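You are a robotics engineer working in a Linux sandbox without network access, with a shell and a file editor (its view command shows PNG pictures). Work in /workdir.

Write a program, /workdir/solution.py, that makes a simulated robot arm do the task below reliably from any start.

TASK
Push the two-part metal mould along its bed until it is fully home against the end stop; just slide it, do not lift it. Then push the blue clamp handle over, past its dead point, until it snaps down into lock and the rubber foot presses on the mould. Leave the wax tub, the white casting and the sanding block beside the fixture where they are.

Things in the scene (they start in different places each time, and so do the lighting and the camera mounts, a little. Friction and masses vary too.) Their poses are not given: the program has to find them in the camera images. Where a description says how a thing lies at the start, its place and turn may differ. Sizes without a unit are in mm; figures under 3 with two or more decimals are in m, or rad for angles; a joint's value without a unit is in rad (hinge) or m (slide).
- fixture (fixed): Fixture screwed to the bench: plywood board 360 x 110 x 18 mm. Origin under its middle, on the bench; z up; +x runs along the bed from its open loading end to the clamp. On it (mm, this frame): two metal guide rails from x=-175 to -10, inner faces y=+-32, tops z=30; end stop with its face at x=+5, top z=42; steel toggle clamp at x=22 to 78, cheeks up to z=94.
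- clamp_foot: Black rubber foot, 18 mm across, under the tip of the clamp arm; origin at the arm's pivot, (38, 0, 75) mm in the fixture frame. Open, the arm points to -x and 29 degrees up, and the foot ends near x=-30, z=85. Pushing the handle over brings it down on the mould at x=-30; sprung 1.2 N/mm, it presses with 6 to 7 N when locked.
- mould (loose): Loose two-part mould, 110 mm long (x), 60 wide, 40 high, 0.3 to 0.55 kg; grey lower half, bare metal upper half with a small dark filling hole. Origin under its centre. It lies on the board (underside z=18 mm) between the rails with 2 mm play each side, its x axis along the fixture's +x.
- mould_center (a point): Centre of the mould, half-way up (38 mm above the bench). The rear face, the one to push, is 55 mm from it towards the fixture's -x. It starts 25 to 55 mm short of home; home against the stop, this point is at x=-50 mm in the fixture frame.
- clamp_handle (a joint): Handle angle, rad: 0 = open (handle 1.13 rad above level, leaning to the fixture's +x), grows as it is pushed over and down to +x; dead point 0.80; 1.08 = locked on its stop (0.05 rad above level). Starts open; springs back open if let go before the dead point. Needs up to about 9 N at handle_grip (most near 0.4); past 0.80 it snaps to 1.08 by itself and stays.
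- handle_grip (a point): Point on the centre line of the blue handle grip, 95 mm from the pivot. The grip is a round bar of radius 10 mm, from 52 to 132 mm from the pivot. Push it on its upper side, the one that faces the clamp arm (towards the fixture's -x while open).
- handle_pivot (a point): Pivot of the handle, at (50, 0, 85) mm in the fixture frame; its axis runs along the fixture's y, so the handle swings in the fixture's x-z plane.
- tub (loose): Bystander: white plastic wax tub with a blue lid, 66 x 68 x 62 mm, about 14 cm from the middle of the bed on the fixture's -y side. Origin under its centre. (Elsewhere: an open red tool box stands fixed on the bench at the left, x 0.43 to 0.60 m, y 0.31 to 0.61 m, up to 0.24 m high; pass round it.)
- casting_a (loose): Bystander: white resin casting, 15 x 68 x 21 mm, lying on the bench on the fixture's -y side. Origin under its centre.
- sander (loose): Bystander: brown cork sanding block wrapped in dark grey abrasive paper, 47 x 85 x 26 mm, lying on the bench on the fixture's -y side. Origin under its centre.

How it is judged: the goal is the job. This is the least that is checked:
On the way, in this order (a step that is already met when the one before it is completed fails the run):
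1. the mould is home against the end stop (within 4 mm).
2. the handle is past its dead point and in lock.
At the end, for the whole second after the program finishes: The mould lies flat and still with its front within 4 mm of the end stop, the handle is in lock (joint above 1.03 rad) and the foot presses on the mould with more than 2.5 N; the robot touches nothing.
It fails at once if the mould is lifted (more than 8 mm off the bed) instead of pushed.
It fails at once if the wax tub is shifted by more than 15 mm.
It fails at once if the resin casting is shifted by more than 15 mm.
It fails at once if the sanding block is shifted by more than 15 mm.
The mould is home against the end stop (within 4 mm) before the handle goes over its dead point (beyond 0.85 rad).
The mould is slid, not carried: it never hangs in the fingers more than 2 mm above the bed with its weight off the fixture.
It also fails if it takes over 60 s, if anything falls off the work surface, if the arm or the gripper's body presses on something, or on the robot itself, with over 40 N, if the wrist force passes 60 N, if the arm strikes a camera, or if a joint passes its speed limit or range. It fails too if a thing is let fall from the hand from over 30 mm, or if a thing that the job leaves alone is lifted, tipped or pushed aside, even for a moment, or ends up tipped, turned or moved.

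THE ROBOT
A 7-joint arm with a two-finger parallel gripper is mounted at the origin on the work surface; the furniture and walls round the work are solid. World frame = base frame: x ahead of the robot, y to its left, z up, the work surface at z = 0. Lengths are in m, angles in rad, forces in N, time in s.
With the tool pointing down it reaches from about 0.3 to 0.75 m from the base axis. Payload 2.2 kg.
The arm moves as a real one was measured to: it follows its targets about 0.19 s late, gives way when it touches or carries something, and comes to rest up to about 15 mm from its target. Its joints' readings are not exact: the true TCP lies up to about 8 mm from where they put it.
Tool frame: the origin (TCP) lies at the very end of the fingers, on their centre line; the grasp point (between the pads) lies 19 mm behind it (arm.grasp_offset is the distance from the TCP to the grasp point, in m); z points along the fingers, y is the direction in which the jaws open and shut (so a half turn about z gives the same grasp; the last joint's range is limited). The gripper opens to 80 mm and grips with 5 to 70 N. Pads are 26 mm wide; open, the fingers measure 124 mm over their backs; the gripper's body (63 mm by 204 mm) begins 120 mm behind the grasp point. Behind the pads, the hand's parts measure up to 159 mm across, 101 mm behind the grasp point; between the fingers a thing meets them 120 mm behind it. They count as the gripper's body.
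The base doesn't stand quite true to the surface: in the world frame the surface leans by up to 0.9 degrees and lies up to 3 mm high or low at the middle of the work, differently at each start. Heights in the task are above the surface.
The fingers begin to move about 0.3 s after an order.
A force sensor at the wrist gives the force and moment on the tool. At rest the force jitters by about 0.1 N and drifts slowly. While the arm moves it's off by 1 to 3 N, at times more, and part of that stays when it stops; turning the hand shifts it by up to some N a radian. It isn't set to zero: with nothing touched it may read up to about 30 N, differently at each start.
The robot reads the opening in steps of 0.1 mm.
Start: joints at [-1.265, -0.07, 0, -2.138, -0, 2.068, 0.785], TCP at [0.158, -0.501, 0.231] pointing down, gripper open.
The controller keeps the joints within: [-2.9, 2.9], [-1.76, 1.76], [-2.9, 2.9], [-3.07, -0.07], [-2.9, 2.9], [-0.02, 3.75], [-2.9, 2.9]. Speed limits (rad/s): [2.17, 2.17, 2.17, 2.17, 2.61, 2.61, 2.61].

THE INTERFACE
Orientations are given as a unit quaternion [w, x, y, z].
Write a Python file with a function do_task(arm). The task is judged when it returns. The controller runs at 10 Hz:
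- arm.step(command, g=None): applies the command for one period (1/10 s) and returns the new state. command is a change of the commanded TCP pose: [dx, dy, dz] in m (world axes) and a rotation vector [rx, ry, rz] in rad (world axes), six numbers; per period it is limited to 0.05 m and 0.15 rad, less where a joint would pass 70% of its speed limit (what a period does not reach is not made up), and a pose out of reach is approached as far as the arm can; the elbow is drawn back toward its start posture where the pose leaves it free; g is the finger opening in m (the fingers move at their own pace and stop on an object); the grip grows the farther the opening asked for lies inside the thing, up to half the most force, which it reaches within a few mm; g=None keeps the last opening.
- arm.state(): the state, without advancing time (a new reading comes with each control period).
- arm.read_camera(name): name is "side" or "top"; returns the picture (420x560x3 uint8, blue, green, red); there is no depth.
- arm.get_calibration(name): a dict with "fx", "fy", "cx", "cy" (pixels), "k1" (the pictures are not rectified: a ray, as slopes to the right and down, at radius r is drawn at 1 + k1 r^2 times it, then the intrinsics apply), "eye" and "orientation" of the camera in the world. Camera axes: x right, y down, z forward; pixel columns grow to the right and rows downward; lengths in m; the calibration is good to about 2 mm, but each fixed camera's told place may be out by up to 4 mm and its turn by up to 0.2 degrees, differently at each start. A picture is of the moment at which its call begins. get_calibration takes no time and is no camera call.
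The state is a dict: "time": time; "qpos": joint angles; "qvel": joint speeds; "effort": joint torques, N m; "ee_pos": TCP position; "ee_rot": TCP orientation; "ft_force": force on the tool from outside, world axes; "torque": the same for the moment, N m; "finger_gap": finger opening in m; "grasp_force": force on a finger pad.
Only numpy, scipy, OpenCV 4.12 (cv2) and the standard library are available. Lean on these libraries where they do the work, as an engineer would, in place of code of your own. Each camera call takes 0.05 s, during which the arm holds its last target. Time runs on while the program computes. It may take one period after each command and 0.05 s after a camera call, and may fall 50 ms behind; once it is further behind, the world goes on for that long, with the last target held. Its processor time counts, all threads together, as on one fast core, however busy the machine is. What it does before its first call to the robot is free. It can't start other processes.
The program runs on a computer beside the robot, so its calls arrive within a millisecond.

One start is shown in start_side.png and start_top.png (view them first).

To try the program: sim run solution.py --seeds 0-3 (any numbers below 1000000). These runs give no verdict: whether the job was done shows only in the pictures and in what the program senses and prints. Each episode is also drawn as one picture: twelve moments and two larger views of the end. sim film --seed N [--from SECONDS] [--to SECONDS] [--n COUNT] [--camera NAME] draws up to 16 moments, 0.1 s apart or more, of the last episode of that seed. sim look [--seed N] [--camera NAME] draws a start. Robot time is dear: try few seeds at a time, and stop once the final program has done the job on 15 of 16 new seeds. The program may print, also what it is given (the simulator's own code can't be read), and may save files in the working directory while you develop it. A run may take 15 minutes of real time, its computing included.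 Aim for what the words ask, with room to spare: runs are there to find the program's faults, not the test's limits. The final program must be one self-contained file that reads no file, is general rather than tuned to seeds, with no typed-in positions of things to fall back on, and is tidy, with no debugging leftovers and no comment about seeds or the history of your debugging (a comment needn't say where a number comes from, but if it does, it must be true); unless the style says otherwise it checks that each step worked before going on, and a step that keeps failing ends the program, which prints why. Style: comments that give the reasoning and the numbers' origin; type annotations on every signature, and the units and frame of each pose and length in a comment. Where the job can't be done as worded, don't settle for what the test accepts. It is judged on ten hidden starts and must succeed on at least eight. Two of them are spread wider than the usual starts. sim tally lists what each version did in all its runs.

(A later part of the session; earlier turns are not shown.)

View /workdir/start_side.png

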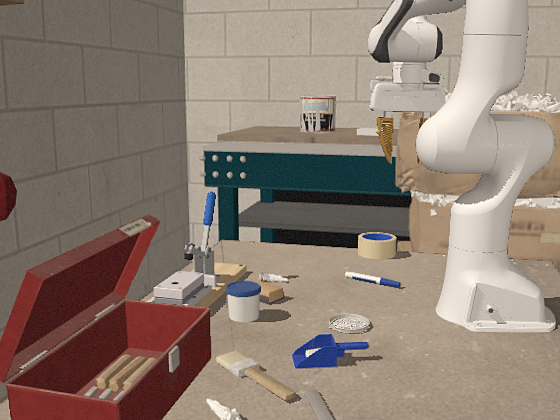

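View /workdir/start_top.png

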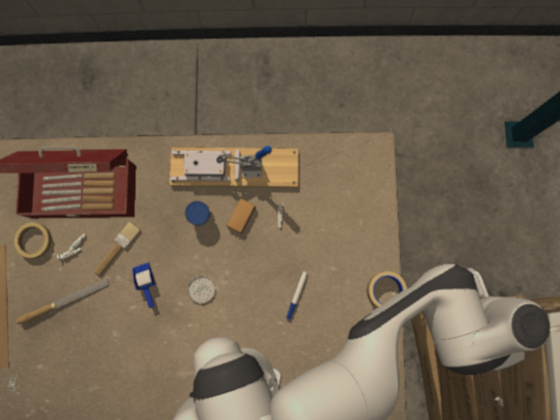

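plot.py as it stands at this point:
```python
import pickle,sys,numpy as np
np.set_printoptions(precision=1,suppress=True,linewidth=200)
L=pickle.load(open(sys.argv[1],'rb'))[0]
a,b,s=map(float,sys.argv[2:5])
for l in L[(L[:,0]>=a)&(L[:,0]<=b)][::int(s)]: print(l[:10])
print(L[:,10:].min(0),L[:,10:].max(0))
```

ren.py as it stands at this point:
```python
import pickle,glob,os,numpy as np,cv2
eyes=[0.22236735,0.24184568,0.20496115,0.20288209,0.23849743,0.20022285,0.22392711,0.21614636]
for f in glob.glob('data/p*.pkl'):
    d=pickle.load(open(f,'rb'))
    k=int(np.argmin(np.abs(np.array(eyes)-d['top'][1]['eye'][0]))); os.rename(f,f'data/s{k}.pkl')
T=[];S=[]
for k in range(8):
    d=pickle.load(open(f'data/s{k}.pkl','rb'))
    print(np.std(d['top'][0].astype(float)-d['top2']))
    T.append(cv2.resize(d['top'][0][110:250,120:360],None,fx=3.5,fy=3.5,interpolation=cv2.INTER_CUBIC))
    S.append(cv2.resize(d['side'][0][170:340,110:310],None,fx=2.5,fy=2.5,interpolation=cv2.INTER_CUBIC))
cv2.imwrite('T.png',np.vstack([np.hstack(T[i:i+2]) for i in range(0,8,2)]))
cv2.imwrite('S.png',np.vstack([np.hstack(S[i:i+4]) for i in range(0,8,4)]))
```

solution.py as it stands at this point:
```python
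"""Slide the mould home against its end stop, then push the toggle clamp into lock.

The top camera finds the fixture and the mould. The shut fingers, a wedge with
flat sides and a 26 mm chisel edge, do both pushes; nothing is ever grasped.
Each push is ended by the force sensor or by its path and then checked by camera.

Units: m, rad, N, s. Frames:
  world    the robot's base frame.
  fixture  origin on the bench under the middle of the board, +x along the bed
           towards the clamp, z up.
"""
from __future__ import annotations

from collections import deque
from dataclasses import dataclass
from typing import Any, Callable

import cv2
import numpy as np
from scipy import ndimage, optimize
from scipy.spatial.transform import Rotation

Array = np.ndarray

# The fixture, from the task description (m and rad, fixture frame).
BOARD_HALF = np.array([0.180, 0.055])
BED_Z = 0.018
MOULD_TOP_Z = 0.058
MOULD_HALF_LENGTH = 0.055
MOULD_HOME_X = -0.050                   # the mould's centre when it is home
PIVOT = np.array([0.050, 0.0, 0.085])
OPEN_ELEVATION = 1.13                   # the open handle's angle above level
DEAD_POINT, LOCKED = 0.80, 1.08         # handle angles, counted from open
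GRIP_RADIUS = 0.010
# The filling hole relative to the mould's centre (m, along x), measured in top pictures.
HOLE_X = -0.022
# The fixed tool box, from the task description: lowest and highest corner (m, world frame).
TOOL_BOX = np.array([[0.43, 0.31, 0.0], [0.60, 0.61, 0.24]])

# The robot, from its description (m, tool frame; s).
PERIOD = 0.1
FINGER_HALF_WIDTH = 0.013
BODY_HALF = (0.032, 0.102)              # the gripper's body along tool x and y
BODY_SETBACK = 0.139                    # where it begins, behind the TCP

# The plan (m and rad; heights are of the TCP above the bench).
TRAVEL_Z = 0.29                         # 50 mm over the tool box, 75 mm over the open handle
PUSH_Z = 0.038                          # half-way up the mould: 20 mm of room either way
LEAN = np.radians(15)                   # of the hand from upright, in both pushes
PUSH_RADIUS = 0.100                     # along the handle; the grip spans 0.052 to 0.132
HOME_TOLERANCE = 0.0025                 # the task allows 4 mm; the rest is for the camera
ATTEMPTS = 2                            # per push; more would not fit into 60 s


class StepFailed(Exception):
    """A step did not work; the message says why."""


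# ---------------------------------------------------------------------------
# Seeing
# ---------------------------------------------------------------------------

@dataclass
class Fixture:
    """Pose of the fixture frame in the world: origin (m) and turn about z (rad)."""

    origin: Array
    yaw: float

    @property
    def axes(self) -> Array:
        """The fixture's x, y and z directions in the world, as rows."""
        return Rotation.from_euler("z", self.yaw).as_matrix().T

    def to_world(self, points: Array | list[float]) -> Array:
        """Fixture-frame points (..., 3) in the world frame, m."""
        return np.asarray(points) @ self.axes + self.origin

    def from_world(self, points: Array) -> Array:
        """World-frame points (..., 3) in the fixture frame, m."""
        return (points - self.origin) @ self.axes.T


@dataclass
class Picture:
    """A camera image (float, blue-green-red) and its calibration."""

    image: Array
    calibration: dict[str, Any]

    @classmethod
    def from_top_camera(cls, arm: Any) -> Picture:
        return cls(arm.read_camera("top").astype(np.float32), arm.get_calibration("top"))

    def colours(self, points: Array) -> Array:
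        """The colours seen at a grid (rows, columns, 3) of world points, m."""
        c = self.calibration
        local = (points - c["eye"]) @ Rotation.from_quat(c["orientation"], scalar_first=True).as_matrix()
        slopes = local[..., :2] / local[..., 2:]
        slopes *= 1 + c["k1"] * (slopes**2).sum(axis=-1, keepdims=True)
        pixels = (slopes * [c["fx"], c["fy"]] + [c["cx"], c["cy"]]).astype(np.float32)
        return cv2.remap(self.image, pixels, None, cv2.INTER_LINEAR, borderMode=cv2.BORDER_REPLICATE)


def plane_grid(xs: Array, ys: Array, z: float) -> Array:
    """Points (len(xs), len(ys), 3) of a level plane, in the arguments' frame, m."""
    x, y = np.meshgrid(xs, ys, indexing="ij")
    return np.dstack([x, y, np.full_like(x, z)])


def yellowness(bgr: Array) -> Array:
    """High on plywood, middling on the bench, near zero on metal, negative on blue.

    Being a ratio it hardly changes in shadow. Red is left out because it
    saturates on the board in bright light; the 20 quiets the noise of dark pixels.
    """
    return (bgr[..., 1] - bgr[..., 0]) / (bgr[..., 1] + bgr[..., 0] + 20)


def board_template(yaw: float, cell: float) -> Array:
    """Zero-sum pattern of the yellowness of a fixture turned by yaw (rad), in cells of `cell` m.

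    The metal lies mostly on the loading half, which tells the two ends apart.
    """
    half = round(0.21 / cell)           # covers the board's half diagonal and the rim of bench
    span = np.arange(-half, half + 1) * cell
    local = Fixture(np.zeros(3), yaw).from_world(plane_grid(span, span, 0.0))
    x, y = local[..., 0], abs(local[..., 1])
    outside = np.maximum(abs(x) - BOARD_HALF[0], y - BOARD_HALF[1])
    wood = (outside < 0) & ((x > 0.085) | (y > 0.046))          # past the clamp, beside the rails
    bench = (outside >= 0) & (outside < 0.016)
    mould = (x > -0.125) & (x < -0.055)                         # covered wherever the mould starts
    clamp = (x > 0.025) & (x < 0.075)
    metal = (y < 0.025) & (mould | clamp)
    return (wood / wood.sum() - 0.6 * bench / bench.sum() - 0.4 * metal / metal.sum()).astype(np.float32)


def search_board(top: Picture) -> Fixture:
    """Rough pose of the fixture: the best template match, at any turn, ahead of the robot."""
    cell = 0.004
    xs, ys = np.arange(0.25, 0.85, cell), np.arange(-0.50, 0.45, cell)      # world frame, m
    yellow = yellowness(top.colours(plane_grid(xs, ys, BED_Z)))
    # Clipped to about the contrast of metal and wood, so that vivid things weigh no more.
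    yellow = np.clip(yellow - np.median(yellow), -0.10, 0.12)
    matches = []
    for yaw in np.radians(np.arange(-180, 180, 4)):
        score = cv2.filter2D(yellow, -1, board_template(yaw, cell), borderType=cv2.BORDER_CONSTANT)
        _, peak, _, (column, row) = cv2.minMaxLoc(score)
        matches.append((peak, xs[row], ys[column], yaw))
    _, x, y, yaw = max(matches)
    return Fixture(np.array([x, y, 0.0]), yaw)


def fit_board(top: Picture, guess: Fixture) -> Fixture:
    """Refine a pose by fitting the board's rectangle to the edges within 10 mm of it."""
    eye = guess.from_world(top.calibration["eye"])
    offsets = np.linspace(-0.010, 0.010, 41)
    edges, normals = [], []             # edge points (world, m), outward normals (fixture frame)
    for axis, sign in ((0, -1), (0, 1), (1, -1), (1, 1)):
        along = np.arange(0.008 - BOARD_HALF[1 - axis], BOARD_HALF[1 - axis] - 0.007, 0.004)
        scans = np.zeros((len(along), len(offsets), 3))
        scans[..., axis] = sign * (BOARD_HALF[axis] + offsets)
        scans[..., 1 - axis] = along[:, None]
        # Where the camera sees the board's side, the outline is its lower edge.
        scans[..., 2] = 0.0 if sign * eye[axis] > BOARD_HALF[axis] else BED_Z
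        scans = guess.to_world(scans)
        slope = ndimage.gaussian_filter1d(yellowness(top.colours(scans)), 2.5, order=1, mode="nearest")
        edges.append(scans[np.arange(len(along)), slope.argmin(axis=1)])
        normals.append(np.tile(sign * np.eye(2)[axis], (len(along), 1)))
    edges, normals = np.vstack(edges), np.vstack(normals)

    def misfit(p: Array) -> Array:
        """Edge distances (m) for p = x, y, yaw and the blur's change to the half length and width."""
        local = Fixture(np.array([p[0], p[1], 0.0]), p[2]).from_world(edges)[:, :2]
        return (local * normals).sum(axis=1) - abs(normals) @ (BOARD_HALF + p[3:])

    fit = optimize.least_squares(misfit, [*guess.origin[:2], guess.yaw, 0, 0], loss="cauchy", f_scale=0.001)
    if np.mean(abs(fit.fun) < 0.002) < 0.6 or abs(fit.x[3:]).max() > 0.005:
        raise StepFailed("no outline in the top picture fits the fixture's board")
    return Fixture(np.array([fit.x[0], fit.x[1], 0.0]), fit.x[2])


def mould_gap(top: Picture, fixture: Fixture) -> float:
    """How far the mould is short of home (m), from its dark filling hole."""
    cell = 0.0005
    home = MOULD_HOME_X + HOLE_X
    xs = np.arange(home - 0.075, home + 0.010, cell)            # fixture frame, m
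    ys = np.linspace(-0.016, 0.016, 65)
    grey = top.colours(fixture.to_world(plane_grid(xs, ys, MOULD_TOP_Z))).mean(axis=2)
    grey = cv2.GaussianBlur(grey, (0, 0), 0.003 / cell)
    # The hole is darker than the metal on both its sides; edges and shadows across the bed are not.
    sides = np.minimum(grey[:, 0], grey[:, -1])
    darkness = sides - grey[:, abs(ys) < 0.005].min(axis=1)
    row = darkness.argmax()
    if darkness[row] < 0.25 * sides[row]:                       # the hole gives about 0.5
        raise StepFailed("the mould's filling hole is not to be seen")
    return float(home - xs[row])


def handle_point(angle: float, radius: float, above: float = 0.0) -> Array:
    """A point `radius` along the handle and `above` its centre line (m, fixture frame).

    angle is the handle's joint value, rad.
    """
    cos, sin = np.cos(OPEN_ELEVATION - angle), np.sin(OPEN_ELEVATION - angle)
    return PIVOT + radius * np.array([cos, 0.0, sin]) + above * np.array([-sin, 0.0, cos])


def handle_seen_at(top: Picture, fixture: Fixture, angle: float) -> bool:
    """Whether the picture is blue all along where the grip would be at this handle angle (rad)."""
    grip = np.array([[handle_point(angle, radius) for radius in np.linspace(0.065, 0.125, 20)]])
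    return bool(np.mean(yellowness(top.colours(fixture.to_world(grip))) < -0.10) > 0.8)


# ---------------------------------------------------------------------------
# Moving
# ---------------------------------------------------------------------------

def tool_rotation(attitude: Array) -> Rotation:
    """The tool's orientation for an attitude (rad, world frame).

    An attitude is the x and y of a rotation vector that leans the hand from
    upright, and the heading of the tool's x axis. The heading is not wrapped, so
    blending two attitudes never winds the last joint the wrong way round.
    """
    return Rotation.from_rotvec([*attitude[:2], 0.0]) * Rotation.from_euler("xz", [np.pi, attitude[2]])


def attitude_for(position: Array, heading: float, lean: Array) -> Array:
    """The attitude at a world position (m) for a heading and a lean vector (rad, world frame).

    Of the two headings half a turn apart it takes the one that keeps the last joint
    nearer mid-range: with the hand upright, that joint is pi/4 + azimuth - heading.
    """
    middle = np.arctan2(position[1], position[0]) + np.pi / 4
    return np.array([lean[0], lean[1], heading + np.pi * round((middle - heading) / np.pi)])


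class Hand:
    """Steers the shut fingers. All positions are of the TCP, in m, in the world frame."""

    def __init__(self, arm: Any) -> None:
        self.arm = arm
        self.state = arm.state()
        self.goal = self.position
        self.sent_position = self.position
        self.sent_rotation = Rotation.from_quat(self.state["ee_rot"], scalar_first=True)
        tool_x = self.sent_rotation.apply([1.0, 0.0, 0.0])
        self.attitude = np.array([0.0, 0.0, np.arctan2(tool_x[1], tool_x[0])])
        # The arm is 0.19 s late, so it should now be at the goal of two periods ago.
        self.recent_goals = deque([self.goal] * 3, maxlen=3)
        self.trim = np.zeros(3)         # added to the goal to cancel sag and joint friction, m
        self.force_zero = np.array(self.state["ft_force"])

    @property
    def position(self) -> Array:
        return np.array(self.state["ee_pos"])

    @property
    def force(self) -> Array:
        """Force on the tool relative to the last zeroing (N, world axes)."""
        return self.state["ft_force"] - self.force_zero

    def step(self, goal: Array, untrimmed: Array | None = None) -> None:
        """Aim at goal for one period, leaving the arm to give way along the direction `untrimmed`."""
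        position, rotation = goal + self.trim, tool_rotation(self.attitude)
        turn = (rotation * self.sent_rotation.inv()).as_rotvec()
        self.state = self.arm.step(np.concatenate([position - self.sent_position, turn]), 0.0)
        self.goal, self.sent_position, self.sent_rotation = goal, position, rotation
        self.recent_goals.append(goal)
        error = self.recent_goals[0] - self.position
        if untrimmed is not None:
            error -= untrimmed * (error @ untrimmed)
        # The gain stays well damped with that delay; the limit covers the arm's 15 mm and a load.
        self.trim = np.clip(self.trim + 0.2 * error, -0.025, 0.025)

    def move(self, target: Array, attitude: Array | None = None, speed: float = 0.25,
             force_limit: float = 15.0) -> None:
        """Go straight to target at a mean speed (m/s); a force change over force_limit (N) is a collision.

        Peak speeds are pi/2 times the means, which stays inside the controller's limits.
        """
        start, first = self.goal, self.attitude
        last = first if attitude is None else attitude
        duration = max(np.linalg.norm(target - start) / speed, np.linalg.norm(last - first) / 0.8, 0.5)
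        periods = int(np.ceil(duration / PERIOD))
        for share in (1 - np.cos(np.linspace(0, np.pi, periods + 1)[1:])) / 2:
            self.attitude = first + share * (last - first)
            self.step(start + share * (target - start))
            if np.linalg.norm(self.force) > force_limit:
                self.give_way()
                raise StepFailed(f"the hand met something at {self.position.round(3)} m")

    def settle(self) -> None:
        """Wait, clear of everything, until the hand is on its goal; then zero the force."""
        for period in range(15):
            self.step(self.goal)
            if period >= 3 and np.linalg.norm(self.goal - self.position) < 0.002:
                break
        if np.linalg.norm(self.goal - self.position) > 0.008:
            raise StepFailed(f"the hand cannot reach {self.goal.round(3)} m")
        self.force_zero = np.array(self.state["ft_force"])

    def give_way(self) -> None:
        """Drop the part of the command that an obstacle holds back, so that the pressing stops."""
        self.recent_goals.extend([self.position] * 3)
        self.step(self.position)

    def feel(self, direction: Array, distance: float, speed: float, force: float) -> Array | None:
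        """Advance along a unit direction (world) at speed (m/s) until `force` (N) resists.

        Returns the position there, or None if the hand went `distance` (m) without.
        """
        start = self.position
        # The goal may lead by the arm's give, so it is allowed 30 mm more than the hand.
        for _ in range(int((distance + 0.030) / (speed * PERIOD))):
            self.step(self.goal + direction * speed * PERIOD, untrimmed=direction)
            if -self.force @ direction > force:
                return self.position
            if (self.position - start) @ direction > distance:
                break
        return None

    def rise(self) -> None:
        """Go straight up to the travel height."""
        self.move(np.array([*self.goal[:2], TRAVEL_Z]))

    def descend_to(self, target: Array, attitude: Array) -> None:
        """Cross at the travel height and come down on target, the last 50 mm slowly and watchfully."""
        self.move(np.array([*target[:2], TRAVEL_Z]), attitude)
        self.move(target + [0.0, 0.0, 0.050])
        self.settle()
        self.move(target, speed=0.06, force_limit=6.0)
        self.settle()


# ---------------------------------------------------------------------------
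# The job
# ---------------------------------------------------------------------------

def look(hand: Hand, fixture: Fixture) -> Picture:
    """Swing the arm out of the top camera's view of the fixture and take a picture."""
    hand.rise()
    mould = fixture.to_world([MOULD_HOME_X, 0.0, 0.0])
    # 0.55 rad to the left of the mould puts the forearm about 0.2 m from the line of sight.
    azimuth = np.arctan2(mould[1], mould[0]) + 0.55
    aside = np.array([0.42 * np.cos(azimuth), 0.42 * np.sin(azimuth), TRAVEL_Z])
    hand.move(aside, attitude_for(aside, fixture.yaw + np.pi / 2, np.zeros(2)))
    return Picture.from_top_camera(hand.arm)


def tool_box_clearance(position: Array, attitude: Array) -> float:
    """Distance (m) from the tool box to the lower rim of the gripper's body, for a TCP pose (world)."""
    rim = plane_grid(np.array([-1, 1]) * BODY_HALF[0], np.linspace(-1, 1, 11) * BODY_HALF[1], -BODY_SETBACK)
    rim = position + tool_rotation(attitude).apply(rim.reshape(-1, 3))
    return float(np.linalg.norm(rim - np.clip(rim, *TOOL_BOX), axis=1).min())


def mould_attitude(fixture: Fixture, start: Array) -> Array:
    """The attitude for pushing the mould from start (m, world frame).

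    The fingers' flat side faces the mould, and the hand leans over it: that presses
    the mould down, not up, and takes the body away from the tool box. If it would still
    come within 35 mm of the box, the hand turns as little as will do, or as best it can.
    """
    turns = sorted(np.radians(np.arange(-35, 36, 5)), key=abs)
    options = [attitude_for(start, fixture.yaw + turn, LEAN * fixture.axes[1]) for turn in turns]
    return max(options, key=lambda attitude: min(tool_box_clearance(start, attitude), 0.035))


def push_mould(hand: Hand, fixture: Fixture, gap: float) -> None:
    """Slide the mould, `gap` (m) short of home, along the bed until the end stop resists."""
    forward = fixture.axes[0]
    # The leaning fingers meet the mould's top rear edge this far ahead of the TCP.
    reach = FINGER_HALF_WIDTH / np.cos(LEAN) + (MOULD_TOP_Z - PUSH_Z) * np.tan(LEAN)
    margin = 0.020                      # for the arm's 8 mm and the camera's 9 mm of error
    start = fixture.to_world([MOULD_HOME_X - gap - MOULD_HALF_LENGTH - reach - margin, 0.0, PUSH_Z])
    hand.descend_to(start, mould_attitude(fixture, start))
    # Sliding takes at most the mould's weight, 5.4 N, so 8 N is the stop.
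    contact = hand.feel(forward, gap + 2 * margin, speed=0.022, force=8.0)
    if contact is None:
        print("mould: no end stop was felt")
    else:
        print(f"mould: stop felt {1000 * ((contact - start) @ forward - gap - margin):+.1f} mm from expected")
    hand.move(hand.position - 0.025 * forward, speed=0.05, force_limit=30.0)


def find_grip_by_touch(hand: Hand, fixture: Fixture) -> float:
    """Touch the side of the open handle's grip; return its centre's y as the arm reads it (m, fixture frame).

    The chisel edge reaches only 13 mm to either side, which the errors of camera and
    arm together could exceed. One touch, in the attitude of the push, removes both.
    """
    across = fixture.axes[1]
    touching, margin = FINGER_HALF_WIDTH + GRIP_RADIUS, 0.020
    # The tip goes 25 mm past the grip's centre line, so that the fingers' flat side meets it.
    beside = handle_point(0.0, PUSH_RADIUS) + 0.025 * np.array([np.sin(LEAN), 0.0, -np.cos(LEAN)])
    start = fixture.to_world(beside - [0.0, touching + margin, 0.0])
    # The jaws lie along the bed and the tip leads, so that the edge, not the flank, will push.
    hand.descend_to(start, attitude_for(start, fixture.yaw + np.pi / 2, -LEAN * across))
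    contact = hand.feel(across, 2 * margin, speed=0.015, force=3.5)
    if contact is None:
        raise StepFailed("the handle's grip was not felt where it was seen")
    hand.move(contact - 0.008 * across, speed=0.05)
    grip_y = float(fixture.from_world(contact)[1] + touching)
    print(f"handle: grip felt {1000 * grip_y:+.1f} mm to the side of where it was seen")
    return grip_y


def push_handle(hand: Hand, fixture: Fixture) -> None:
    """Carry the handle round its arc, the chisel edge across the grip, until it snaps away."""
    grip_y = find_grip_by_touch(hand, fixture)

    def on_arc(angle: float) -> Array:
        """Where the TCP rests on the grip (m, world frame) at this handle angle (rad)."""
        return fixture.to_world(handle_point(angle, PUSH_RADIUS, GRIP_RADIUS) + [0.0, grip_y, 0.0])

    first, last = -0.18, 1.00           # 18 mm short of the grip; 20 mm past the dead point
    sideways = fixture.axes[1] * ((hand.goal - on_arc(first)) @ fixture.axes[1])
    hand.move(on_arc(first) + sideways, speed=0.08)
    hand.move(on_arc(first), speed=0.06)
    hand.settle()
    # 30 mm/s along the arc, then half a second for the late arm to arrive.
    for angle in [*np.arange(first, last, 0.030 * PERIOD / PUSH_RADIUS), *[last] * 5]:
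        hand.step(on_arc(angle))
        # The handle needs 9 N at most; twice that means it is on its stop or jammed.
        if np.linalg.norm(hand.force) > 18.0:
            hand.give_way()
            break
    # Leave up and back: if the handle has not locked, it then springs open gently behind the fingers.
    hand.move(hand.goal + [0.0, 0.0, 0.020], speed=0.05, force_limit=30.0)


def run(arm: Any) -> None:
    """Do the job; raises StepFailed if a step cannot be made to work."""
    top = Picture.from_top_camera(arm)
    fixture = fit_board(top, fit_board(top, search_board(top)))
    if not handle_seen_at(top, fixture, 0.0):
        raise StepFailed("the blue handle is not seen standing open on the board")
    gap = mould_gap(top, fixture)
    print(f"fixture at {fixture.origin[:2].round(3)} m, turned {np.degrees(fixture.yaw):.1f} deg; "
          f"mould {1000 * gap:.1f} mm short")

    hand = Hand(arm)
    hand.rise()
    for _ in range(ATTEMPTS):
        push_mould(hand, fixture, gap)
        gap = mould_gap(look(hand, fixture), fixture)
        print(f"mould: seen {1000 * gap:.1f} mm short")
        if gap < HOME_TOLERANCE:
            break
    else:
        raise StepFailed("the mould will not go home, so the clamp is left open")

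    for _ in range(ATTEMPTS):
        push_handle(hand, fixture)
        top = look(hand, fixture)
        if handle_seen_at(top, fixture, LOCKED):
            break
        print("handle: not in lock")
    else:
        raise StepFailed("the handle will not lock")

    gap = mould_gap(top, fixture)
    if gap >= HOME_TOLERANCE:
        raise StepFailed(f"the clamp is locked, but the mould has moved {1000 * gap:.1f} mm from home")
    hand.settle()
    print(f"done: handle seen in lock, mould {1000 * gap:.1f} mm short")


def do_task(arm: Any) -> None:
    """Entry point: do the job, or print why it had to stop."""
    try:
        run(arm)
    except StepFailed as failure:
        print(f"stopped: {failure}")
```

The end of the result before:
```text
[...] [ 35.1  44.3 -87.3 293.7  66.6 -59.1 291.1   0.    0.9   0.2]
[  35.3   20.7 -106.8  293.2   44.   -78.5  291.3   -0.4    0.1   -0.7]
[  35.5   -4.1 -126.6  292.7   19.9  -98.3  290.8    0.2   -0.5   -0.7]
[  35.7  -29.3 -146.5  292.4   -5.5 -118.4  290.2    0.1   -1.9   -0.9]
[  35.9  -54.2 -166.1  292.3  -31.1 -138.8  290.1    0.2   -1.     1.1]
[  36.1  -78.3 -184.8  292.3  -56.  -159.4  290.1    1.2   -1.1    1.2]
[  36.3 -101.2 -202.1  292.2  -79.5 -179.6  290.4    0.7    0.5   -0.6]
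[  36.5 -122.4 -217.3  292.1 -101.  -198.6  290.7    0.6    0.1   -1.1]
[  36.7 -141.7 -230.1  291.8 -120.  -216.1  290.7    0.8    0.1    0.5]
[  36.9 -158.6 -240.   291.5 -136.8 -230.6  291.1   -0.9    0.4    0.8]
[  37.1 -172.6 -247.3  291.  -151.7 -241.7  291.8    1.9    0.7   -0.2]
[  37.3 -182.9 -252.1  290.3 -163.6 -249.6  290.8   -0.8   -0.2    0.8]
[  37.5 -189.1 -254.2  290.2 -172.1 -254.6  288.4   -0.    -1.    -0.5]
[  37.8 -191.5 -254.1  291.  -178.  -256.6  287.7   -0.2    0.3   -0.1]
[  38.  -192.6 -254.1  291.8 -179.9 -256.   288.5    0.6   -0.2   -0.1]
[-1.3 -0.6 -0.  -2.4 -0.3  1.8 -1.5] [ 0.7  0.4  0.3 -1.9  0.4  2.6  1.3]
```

```bash
cd /workdir; python3 - <<'E'
s=open('solution.py').read()
def rep(a,b):
    global s
    assert s.count(a)==1,a
    s=s.replace(a,b)
rep("from typing import Any, Callable","from typing import Any")
rep("DEAD_POINT, LOCKED = 0.80, 1.08         # handle angles, counted from open","LOCKED = 1.08                           # the handle's angle from open; its dead point is 0.80")
rep("force_limit: float = 15.0) -> None:","force_limit: float = 25.0) -> None:")
rep("""        Peak speeds are pi/2 times the means, which stays inside the controller's limits.
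""","""        Peak speeds are pi/2 times the means, which stays inside the controller's limits.
        The default force limit is above the sensor's shift in a half turn, below the task's 40 N.
""")
rep("speed=0.06, force_limit=6.0","speed=0.06, force_limit=10.0")
rep('''        """Drop the part of the command that an obstacle holds back, so that the pressing stops."""
        self.recent_goals.extend([self.position] * 3)
        self.step(self.position)
''','''        """Aim at where the hand is, and wait out the arm's delay, so that the pressing stops."""
        here = self.position
        self.recent_goals.extend([here] * 3)
        for _ in range(3):
            self.step(here)
''')
rep('''        start = self.position
        # The goal may lead by the arm's give, so it is allowed 30 mm more than the hand.
        for _ in range(int((distance + 0.030) / (speed * PERIOD))):
            self.step(self.goal + direction * speed * PERIOD, untrimmed=direction)
            if -self.force @ direction > force:
                return self.position
            if (self.position - start) @ direction > distance:
                break
        return None
''','''        start, resisted = self.position, 0
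        # The arm gives about 2.5 mm/N (measured) and trails, so the goal gets 40 mm more than the hand.
        for _ in range(int((distance + 0.040) / (speed * PERIOD))):
            self.step(self.goal + direction * speed * PERIOD, untrimmed=direction)
            resisted = resisted + 1 if -self.force @ direction > force else 0
            # Two readings in a row, because a single one may be the sensor's noise in motion.
            if resisted == 2 or (self.position - start) @ direction > distance:
                break
        contact = self.position if resisted == 2 else None
        self.give_way()
        return contact
''')
rep("Returns the position there, or None if the hand went `distance` (m) without.","Returns the position there, or None if the hand went `distance` (m) without.\n        Either way it then stops pressing.")
rep("hand.move(aside, attitude_for(aside, fixture.yaw + np.pi / 2, np.zeros(2)))",
    "# On the way it turns to the heading of the handle push, which saves time later.\n    hand.move(aside, attitude_for(fixture.to_world(PIVOT), fixture.yaw + np.pi / 2, np.zeros(2)))")
rep('''    if contact is None:
        print("mould: no end stop was felt")
    else:
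        print(f"mould: stop felt {1000 * ((contact - start) @ forward - gap - margin):+.1f} mm from expected")
    hand.move(hand.position - 0.025 * forward, speed=0.05, force_limit=30.0)
''','''    hand.move(hand.goal - 0.020 * forward, speed=0.03)
    if contact is None:
        raise StepFailed("no end stop was felt")
    print(f"mould: stop felt {1000 * ((contact - start) @ forward - gap - margin):+.1f} mm from expected")
''')
rep("hand.move(contact - 0.008 * across, speed=0.05)","hand.move(contact - 0.010 * across, speed=0.02)")
rep('''    # Leave up and back: if the handle has not locked, it then springs open gently behind the fingers.
    hand.move(hand.goal + [0.0, 0.0, 0.020], speed=0.05, force_limit=30.0)
''','''    hand.move(hand.goal + [0.0, 0.0, 0.020], speed=0.04)
''')
rep('''    sideways = fixture.axes[1]''','''    # Out from beside the grip first, and only then in front of it.
    sideways = fixture.axes[1]''')
rep('''        push_mould(hand, fixture, gap)
''','''        try:
            push_mould(hand, fixture, gap)
        except StepFailed as failure:
            print(f"mould: {failure}")
''')
rep('''        push_handle(hand, fixture)
''','''        try:
            push_handle(hand, fixture)
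        except StepFailed as failure:
            print(f"handle: {failure}")
''')
rep("ATTEMPTS = 2                            # per push; more would not fit into 60 s","ATTEMPTS = 2                            # per push; 60 s leave room for about one repeat")
rep('''    def from_top_camera(cls, arm: Any) -> Picture:
''','''    def from_top_camera(cls, arm: Any) -> Picture:
        """Take a picture now."""
''')
open('solution.py','w').write(s)
E
cat > stress.py <<'E'
from solution import *
import pickle
rng=np.random.default_rng(0)
for k in range(8):
    im,c=pickle.load(open(f'data/s{k}.pkl','rb'))['top']
    res=[]
    for g in [(1,1,1),(.45,.45,.45),(1.35,1.35,1.35),(.78,1,1.15),(1.25,1,.85),(1.6,1.6,1.6)]:
        t=Picture(np.clip(im*np.array(g)+rng.normal(0,2,im.shape),0,255).astype(np.float32),c)
        try:
            f=fit_board(t,fit_board(t,search_board(t)))
            grip=np.array([[handle_point(0,r) for r in np.linspace(.065,.125,20)]])
            y=yellowness(t.colours(f.to_world(grip)))
            res.append(f"{f.origin[0]*1e3:.1f},{f.origin[1]*1e3:.1f} g{mould_gap(t,f)*1e3:.1f} b{np.percentile(y,80):.2f} {int(handle_seen_at(t,f,LOCKED))}")
        except StepFailed as e: res.append(str(e)[:20])
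    print(k,' | '.join(res))
E
python3 stress.py;  cat solution.py devtail.py > dev.py; sim run dev.py --seeds 1,4,5 || sim run dev.py --seeds 3-5
```

```text
0 489.5,-128.5 g30.0 b-0.27 0 | 489.7,-128.0 g30.0 b-0.24 0 | 489.6,-128.3 g30.0 b-0.28 0 | 489.6,-128.2 g30.0 b-0.17 0 | 489.5,-128.3 g30.0 b-0.36 0 | 489.9,-128.6 g30.0 b-0.28 0
1 528.1,-84.5 g44.5 b-0.23 0 | 528.1,-84.3 g44.0 b-0.19 0 | 528.1,-84.6 g44.5 b-0.24 0 | 528.1,-84.4 g44.5 b-0.12 0 | 528.1,-84.6 g44.5 b-0.32 0 | 528.5,-84.6 g44.5 b-0.25 0
2 548.7,-36.5 g37.0 b-0.28 0 | 548.8,-36.2 g36.5 b-0.24 0 | 548.7,-36.6 g37.0 b-0.28 0 | 548.7,-36.7 g37.0 b-0.17 0 | 548.4,-37.0 g37.5 b-0.37 0 | 549.0,-36.6 g37.0 b-0.29 0
3 480.0,-66.7 g51.0 b-0.26 0 | 480.2,-66.9 g51.5 b-0.24 0 | 480.1,-66.5 g51.0 b-0.28 0 | 480.0,-66.5 g51.0 b-0.16 0 | 480.0,-66.5 g51.0 b-0.35 0 | 480.0,-66.7 g51.5 b-0.28 0
4 545.3,-160.9 g36.5 b-0.26 0 | 545.5,-161.0 g36.5 b-0.21 0 | 545.2,-161.0 g37.0 b-0.26 0 | 545.2,-161.4 g37.0 b-0.15 0 | 545.2,-161.0 g36.5 b-0.35 0 | no outline in the to
5 478.4,39.4 g53.0 b-0.26 0 | 478.6,39.1 g53.5 b-0.22 0 | 478.5,39.6 g53.0 b-0.27 0 | 478.4,39.3 g53.0 b-0.15 0 | 478.4,39.5 g53.0 b-0.36 0 | 478.7,39.4 g53.0 b-0.26 0
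6 524.8,-54.1 g25.5 b-0.17 0 | 524.8,-53.3 g24.5 b-0.15 0 | 524.7,-54.0 g25.5 b-0.19 0 | 524.7,-53.8 g25.0 b-0.07 0 | 524.6,-54.2 g25.5 b-0.28 0 | 524.7,-54.2 g25.5 b-0.18 0
7 524.8,58.3 g46.0 b-0.28 0 | 524.9,58.0 g46.0 b-0.25 0 | 524.7,58.0 g46.0 b-0.30 0 | 525.0,58.2 g46.0 b-0.19 0 | 524.8,58.1 g46.0 b-0.37 0 | 524.9,58.1 g46.0 b-0.31 0
seed 1: ran (37.46 s, 0.51 s of it while the program computed)
  peaks (forces smoothed over 0.04 s; joint_speed as a share of its limit): {'wrist_N': 9.98, 'joint_speed': 0.59}
  printed:
    fixture at [ 0.528 -0.085] m, turned -72.0 deg; mould 44.5 mm short
    mould: stop felt +10.9 mm from expected
    mould: seen -1.0 mm short
    handle: grip felt +6.5 mm to the side of where it was seen
    done: handle seen in lock, mould -1.0 mm short
    /workdir/data/log_528_-85.pkl
seed 4: ran (35.68 s, 0.63 s of it while the program computed)
  peaks (forces smoothed over 0.04 s; joint_speed as a share of its limit): {'wrist_N': 9.6, 'joint_speed': 0.6}
  printed:
    fixture at [ 0.545 -0.161] m, turned -106.9 deg; mould 37.0 mm short
    mould: stop felt +0.4 mm from expected
    mould: seen 0.5 mm short
    handle: grip felt +10.8 mm to the side of where it was seen
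    done: handle seen in lock, mould 0.5 mm short
    /workdir/data/log_545_-161.pkl
seed 5: ran (36.31 s, 0.56 s of it while the program computed)
  peaks (forces smoothed over 0.04 s; joint_speed as a share of its limit): {'wrist_N': 9.73, 'joint_speed': 0.6}
  printed:
    fixture at [0.478 0.039] m, turned -98.8 deg; mould 53.0 mm short
    mould: stop felt +0.1 mm from expected
    mould: seen -0.5 mm short
    handle: grip felt +5.9 mm to the side of where it was seen
    done: handle seen in lock, mould -0.5 mm short
    /workdir/data/log_478_39.pkl
seed 1 drawn, picture: /workdir/pics/film_13_1.png
seed 4 drawn, picture: /workdir/pics/film_13_4.png
seed 5 drawn, picture: /workdir/pics/film_13_5.png
3 run
```

```bash
cd /workdir; python3 plot.py data/log_528_-85.pkl 9 15 2; python3 plot.py data/log_545_-161.pkl 21 32 2
cat solution.py > e2.py; cat >> e2.py <<'E'

def do_task(arm):
    top = Picture.from_top_camera(arm)
    fixture = fit_board(top, fit_board(top, search_board(top)))
    hand=Hand(arm);hand.rise()
    across = fixture.axes[1]
    for depth in (0.025,0.006):
      ys=[]
      for sg in (1,-1):
        beside = handle_point(0.0, PUSH_RADIUS) + depth * np.array([np.sin(LEAN), 0.0, -np.cos(LEAN)])
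        start = fixture.to_world(beside - [0.0, sg*0.043, 0.0])
        hand.descend_to(start, attitude_for(start, fixture.yaw + np.pi / 2, -LEAN * across))
        c = hand.feel(sg*across, .04, speed=0.015, force=3.5)
        if c is None: print('none'); hand.rise(); continue
        ys.append(fixture.from_world(c)[1]*1e3)
        print(fixture.from_world(c), hand.attitude, (Rotation.from_quat(hand.state['ee_rot'],scalar_first=True)*tool_rotation(hand.attitude).inv()).as_rotvec(degrees=True))
        hand.move(c-sg*.01*across,speed=.03);hand.rise()
      print(depth,ys,np.mean(ys),np.ptp(ys)/2)
E
sim run e2.py --seeds 4
```

```text
[   9.  -163.     6.1   38.8 -169.     1.7   38.4   -0.7   -0.3   -0.3]
[   9.2 -158.6    5.4   38.6 -164.6    1.4   38.6   -0.8    0.3    0.5]
[   9.4 -154.2    4.9   38.3 -160.1    1.1   38.8   -1.1   -0.3   -0.4]
[   9.6 -149.8    4.5   38.  -157.2    0.7   38.8   -2.1   -0.     0.4]
[   9.8 -145.4    4.2   37.7 -154.1    0.8   38.8   -1.7   -0.4    1.3]
[  10.  -141.     3.8   37.3 -149.6    1.2   38.7   -2.1    0.1    0.5]
[  10.2 -136.6    3.3   37.1 -145.3    1.4   38.7   -2.1    0.2    1.5]
[  10.4 -132.2    2.7   36.8 -141.2    1.3   38.6   -2.     0.1    0.9]
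[  10.6 -127.8    2.2   36.5 -137.2    1.2   38.6   -1.9    0.6    0.8]
[  10.8 -123.4    1.8   36.3 -133.1    0.9   38.6   -2.7   -0.2    1.1]
[  11.  -119.     1.4   36.1 -129.1    0.8   38.5   -1.7   -0.1    1.3]
[  11.2 -114.6    1.1   35.9 -125.     0.7   38.3   -2.3   -0.1    1.4]
[  11.4 -110.2    0.8   35.8 -121.     0.6   38.2   -1.9    0.3    0.7]
[  11.6 -105.8    0.6   35.7 -116.9    0.6   38.2   -2.4   -0.5    1.2]
[  11.8 -101.4    0.4   35.6 -113.3    0.3   38.3   -5.1    1.3    0.9]
[  12.   -97.     0.2   35.5 -113.3    0.3   38.3   -4.9    0.9    0.8]
[  12.2  -92.6    0.1   35.4 -113.1    0.2   38.4   -7.1    0.9    1.4]
[  12.4  -88.2    0.    35.3 -113.     0.1   38.4   -8.8    1.2    1.8]
[  12.6 -114.     0.    35.5 -113.     0.1   38.5   -9.5    1.3    2.3]
[  12.8 -113.7   -0.    35.5 -115.2   -0.5   37.9   -0.7   -0.2    0.2]
[  13.  -116.5    0.3   35.8 -115.5   -1.1   37.5   -0.4   -0.1    0.3]
[  13.2 -124.     0.7   36.2 -118.1   -1.    37.2   -0.5   -0.3    0.6]
[  13.4 -130.4    1.1   36.8 -124.5   -0.7   36.3   -0.3   -0.2    0. ]
[  13.6 -131.8    1.4   42.9 -129.8   -0.1   35.5   -0.4   -0.3   -0.2]
[  13.8 -132.7    1.3   82.2 -129.9    2.7   40.4    0.6    0.    -1.6]
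[  14.  -133.9   -0.1  148.6 -131.3    5.7   74.1    0.2   -0.6   -1.6]
[  14.2 -134.1   -2.7  221.5 -135.2    8.   144.2    0.1    0.8    2.4]
[  14.4 -133.    -5.7  275.  -136.3    4.1  222.6   -1.2    0.3    2.4]
[  14.6 -131.7   -6.7  292.2 -135.6   -2.1  276.5   -1.3    0.5    0.9]
[  14.8 -135.2   -7.   290.2 -133.8   -4.   291.4   -0.3   -0.1    0.3]
[  15.  -147.8   -9.8  289.7 -135.1   -4.7  290.     0.7    0.2    0.9]
[-1.3 -0.5 -0.1 -2.4 -0.3  1.8 -1.5] [ 0.3  0.3  0.4 -1.9  0.4  2.5  0.9]
[ 21.1 101.1 -22.9 151.1  99.3 -35.1 151.3  -0.3  -0.    0.2]
[ 21.3 101.  -19.9 151.1  99.5 -31.7 151.   -0.3  -0.1   0.3]
[ 21.5 100.8 -16.9 151.3  99.6 -28.3 151.   -0.2   0.3   0.3]
[ 21.7 100.6 -13.9 151.4  99.8 -24.8 151.   -0.4   0.2   0.4]
[ 21.9 100.4 -10.9 151.5  99.8 -21.3 151.    0.   -0.1  -0.2]
[ 22.1 100.1  -7.9 151.6 100.  -17.8 151.   -0.2   0.4   0.4]
[ 22.3  99.7  -4.9 151.7 100.  -14.3 151.1  -0.2   0.5  -0.5]
[ 22.5  99.4  -1.9 151.8 100.1 -12.2 150.7   0.1  -2.9   1.4]
[ 22.7  99.    1.1 152.1 100.4 -12.2 150.6   0.1  -3.5   1.1]
[ 22.9 100.   -5.6 151.6 101.  -12.2 150.4   0.3  -4.1   1.6]
[ 23.1  99.8  -5.5 151.7 101.  -12.3 150.4   0.3  -3.8   1.6]
[ 23.3  99.7  -8.9 151.8 101.1 -12.4 150.3   0.2  -3.6   1.6]
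[ 23.5  99.6 -14.6 151.9 101.  -12.8 150.    0.3  -0.8   0.9]
[ 23.7  97.7 -17.2 153.8 100.9 -13.8 149.1   0.2   0.1   0.1]
[ 23.9  85.9 -20.3 165.9  99.6 -13.9 149.8   0.5   0.4   0. ]
[ 24.1  70.9 -23.8 181.3  89.4 -13.2 159.6  -0.4   1.3   0.3]
[ 24.3  63.6 -27.2 189.1  74.1 -16.3 176.   -0.   -0.2   0.3]
[ 24.5  63.  -20.9 189.5  67.1 -18.7 186.6  -0.6   0.6   0.1]
[ 24.7  62.7  -5.4 188.4  66.9 -18.3 187.4  -0.7  -0.2  -0.5]
[ 24.9  62.4   5.6 187.   66.9  -9.1 188.6   0.4  -0.2   0.6]
[ 25.1  62.   10.3 185.3  67.1   1.8 186.2   0.3   1.   -0. ]
[ 25.3  61.6  13.2 184.9  67.1   7.8 183.3  -0.5   0.   -0.2]
[ 25.5  61.3  14.  185.4  66.6  11.  182.9   0.2  -0.   -0.3]
[ 25.7  67.1  13.8 184.7  66.3  12.2 183.6  -0.2   0.4  -0.1]
[ 25.9  73.3  13.3 183.3  69.3  11.8 183.4   0.    0.2   0.3]
[ 26.1  80.1  13.  181.2  75.1  10.9 182.5  -0.3   0.2  -0.2]
[ 26.3  86.8  13.1 178.6  81.2   9.7 180.9  -0.3   0.3  -0.5]
[ 26.5  93.3  13.7 175.6  86.    8.6 179.3  -1.6   0.7   0.6]
[ 26.7 100.1  14.6 171.9  89.4   8.5 177.9  -2.9   1.5   1.2]
[ 26.9 107.5  15.5 167.5  94.    8.7 175.5  -4.1  -0.1   2.7]
[ 27.1 114.8  16.4 162.7  99.1   8.9 172.7  -4.8  -0.7   3.6]
[ 27.3 122.   17.1 157.4 104.1   9.1 169.6  -5.2  -1.7   4.9]
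[ 27.5 128.8  17.8 151.7 109.5   9.3 165.9  -5.8  -1.7   5.2]
[ 27.7 135.1  18.4 145.8 115.    9.7 161.4  -5.9  -2.7   6.2]
[ 27.9 140.7  18.9 139.9 120.7   9.8 156.2  -6.3  -3.2   7. ]
[ 28.1 145.4  19.3 134.2 126.5   9.8 149.9  -6.5  -3.5   5. ]
[ 28.3 149.   19.7 129.2 132.5   9.9 141.9  -4.   -1.9   3.3]
[ 28.5 151.2  19.9 125.3 140.6  12.  133.1  -0.7   0.2   0. ]
[ 28.7 150.9  19.3 122.7 148.5  12.7 125.7   0.7   0.3   0.3]
[ 28.9 149.3  18.5 120.4 148.9  13.1 123.1  -0.3   0.3   0.2]
[ 29.1 148.3  17.6 116.5 148.7  13.5 122.   -0.2   0.3   0.4]
[ 29.3 148.1  16.6 110.9 148.   12.8 118.3   0.9   0.1  -0. ]
[ 29.5 148.2  15.9 106.7 147.   11.8 112.4  -0.3   0.5   0.4]
[ 29.7 148.4  15.6 106.4 146.3  11.1 108.   -0.1   0.6  -0.2]
[ 29.9 149.1  15.5 106.4 146.2  11.1 107.6   0.2   0.4   0. ]
[ 30.1 149.7  15.4 113.5 146.1  11.1 107.6   0.1   0.3  -0.1]
[ 30.3 150.4  15.3 125.1 146.3  11.8 108.8  -0.3  -0.1  -0.3]
[ 30.5 151.   14.5 138.  146.8  15.8 117.1  -0.6   0.7  -0.6]
[ 30.7 151.4  12.2 195.8 149.1  17.1 134.1  -0.5  -0.3  -1.3]
[ 30.9 150.2   9.7 265.1 156.6  17.1 189.6   0.6   0.2   0.1]
[ 31.1 146.4   7.4 295.6 157.2  13.6 263.7  -1.    0.8   0.8]
[ 31.3 132.4   0.2 293.5 151.    8.5 298.    0.7  -0.4   1.6]
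[ 31.5 100.7 -18.  290.4 136.3   5.2 292.9   0.    0.7  -0.2]
[ 31.7  53.2 -48.7 290.4 103.2  -7.3 284.1  -0.5  -1.1   1.9]
[ 31.9  -5.  -88.8 292.8  51.5 -35.3 285.4  -0.2   1.2  -1.5]
[-1.3 -0.5 -0.1 -2.4 -0.3  1.9 -1. ] [ 0.2  0.4  0.3 -1.8  0.4  2.5  1.4]
seed 4: ran (35.04 s, 0.39 s of it while the program computed)
  peaks (forces smoothed over 0.04 s; joint_speed as a share of its limit): {'wrist_N': 5.06, 'joint_speed': 0.34}
  printed:
    [ 0.10040492 -0.01214053  0.15046647] [-0.25044903  0.07625092 -0.29554062] [0.33081407 0.30839937 0.16374702]
    [0.09817748 0.03259982 0.15144693] [-0.25044903  0.07625092 -0.29554062] [ 0.38767463 -0.35657009  0.57126166]
    0.025 [np.float64(-12.140529653416097), np.float64(32.59982264050031)] 10.229646493542106 22.3701761469582
    [ 0.09526259 -0.01199358  0.16898887] [-0.25044903  0.07625092 -0.29554062] [0.43227057 0.32479615 0.21390834]
    [0.09337613 0.03277745 0.16969147] [-0.25044903  0.07625092 -0.29554062] [ 0.29185373 -0.12671032  0.59810028]
    0.006 [np.float64(-11.993582939668086), np.float64(32.77744955988743)] 10.391933310109671 22.38551624977776
seed 4 drawn, picture: /workdir/pics/film_14_4.png
1 run
```

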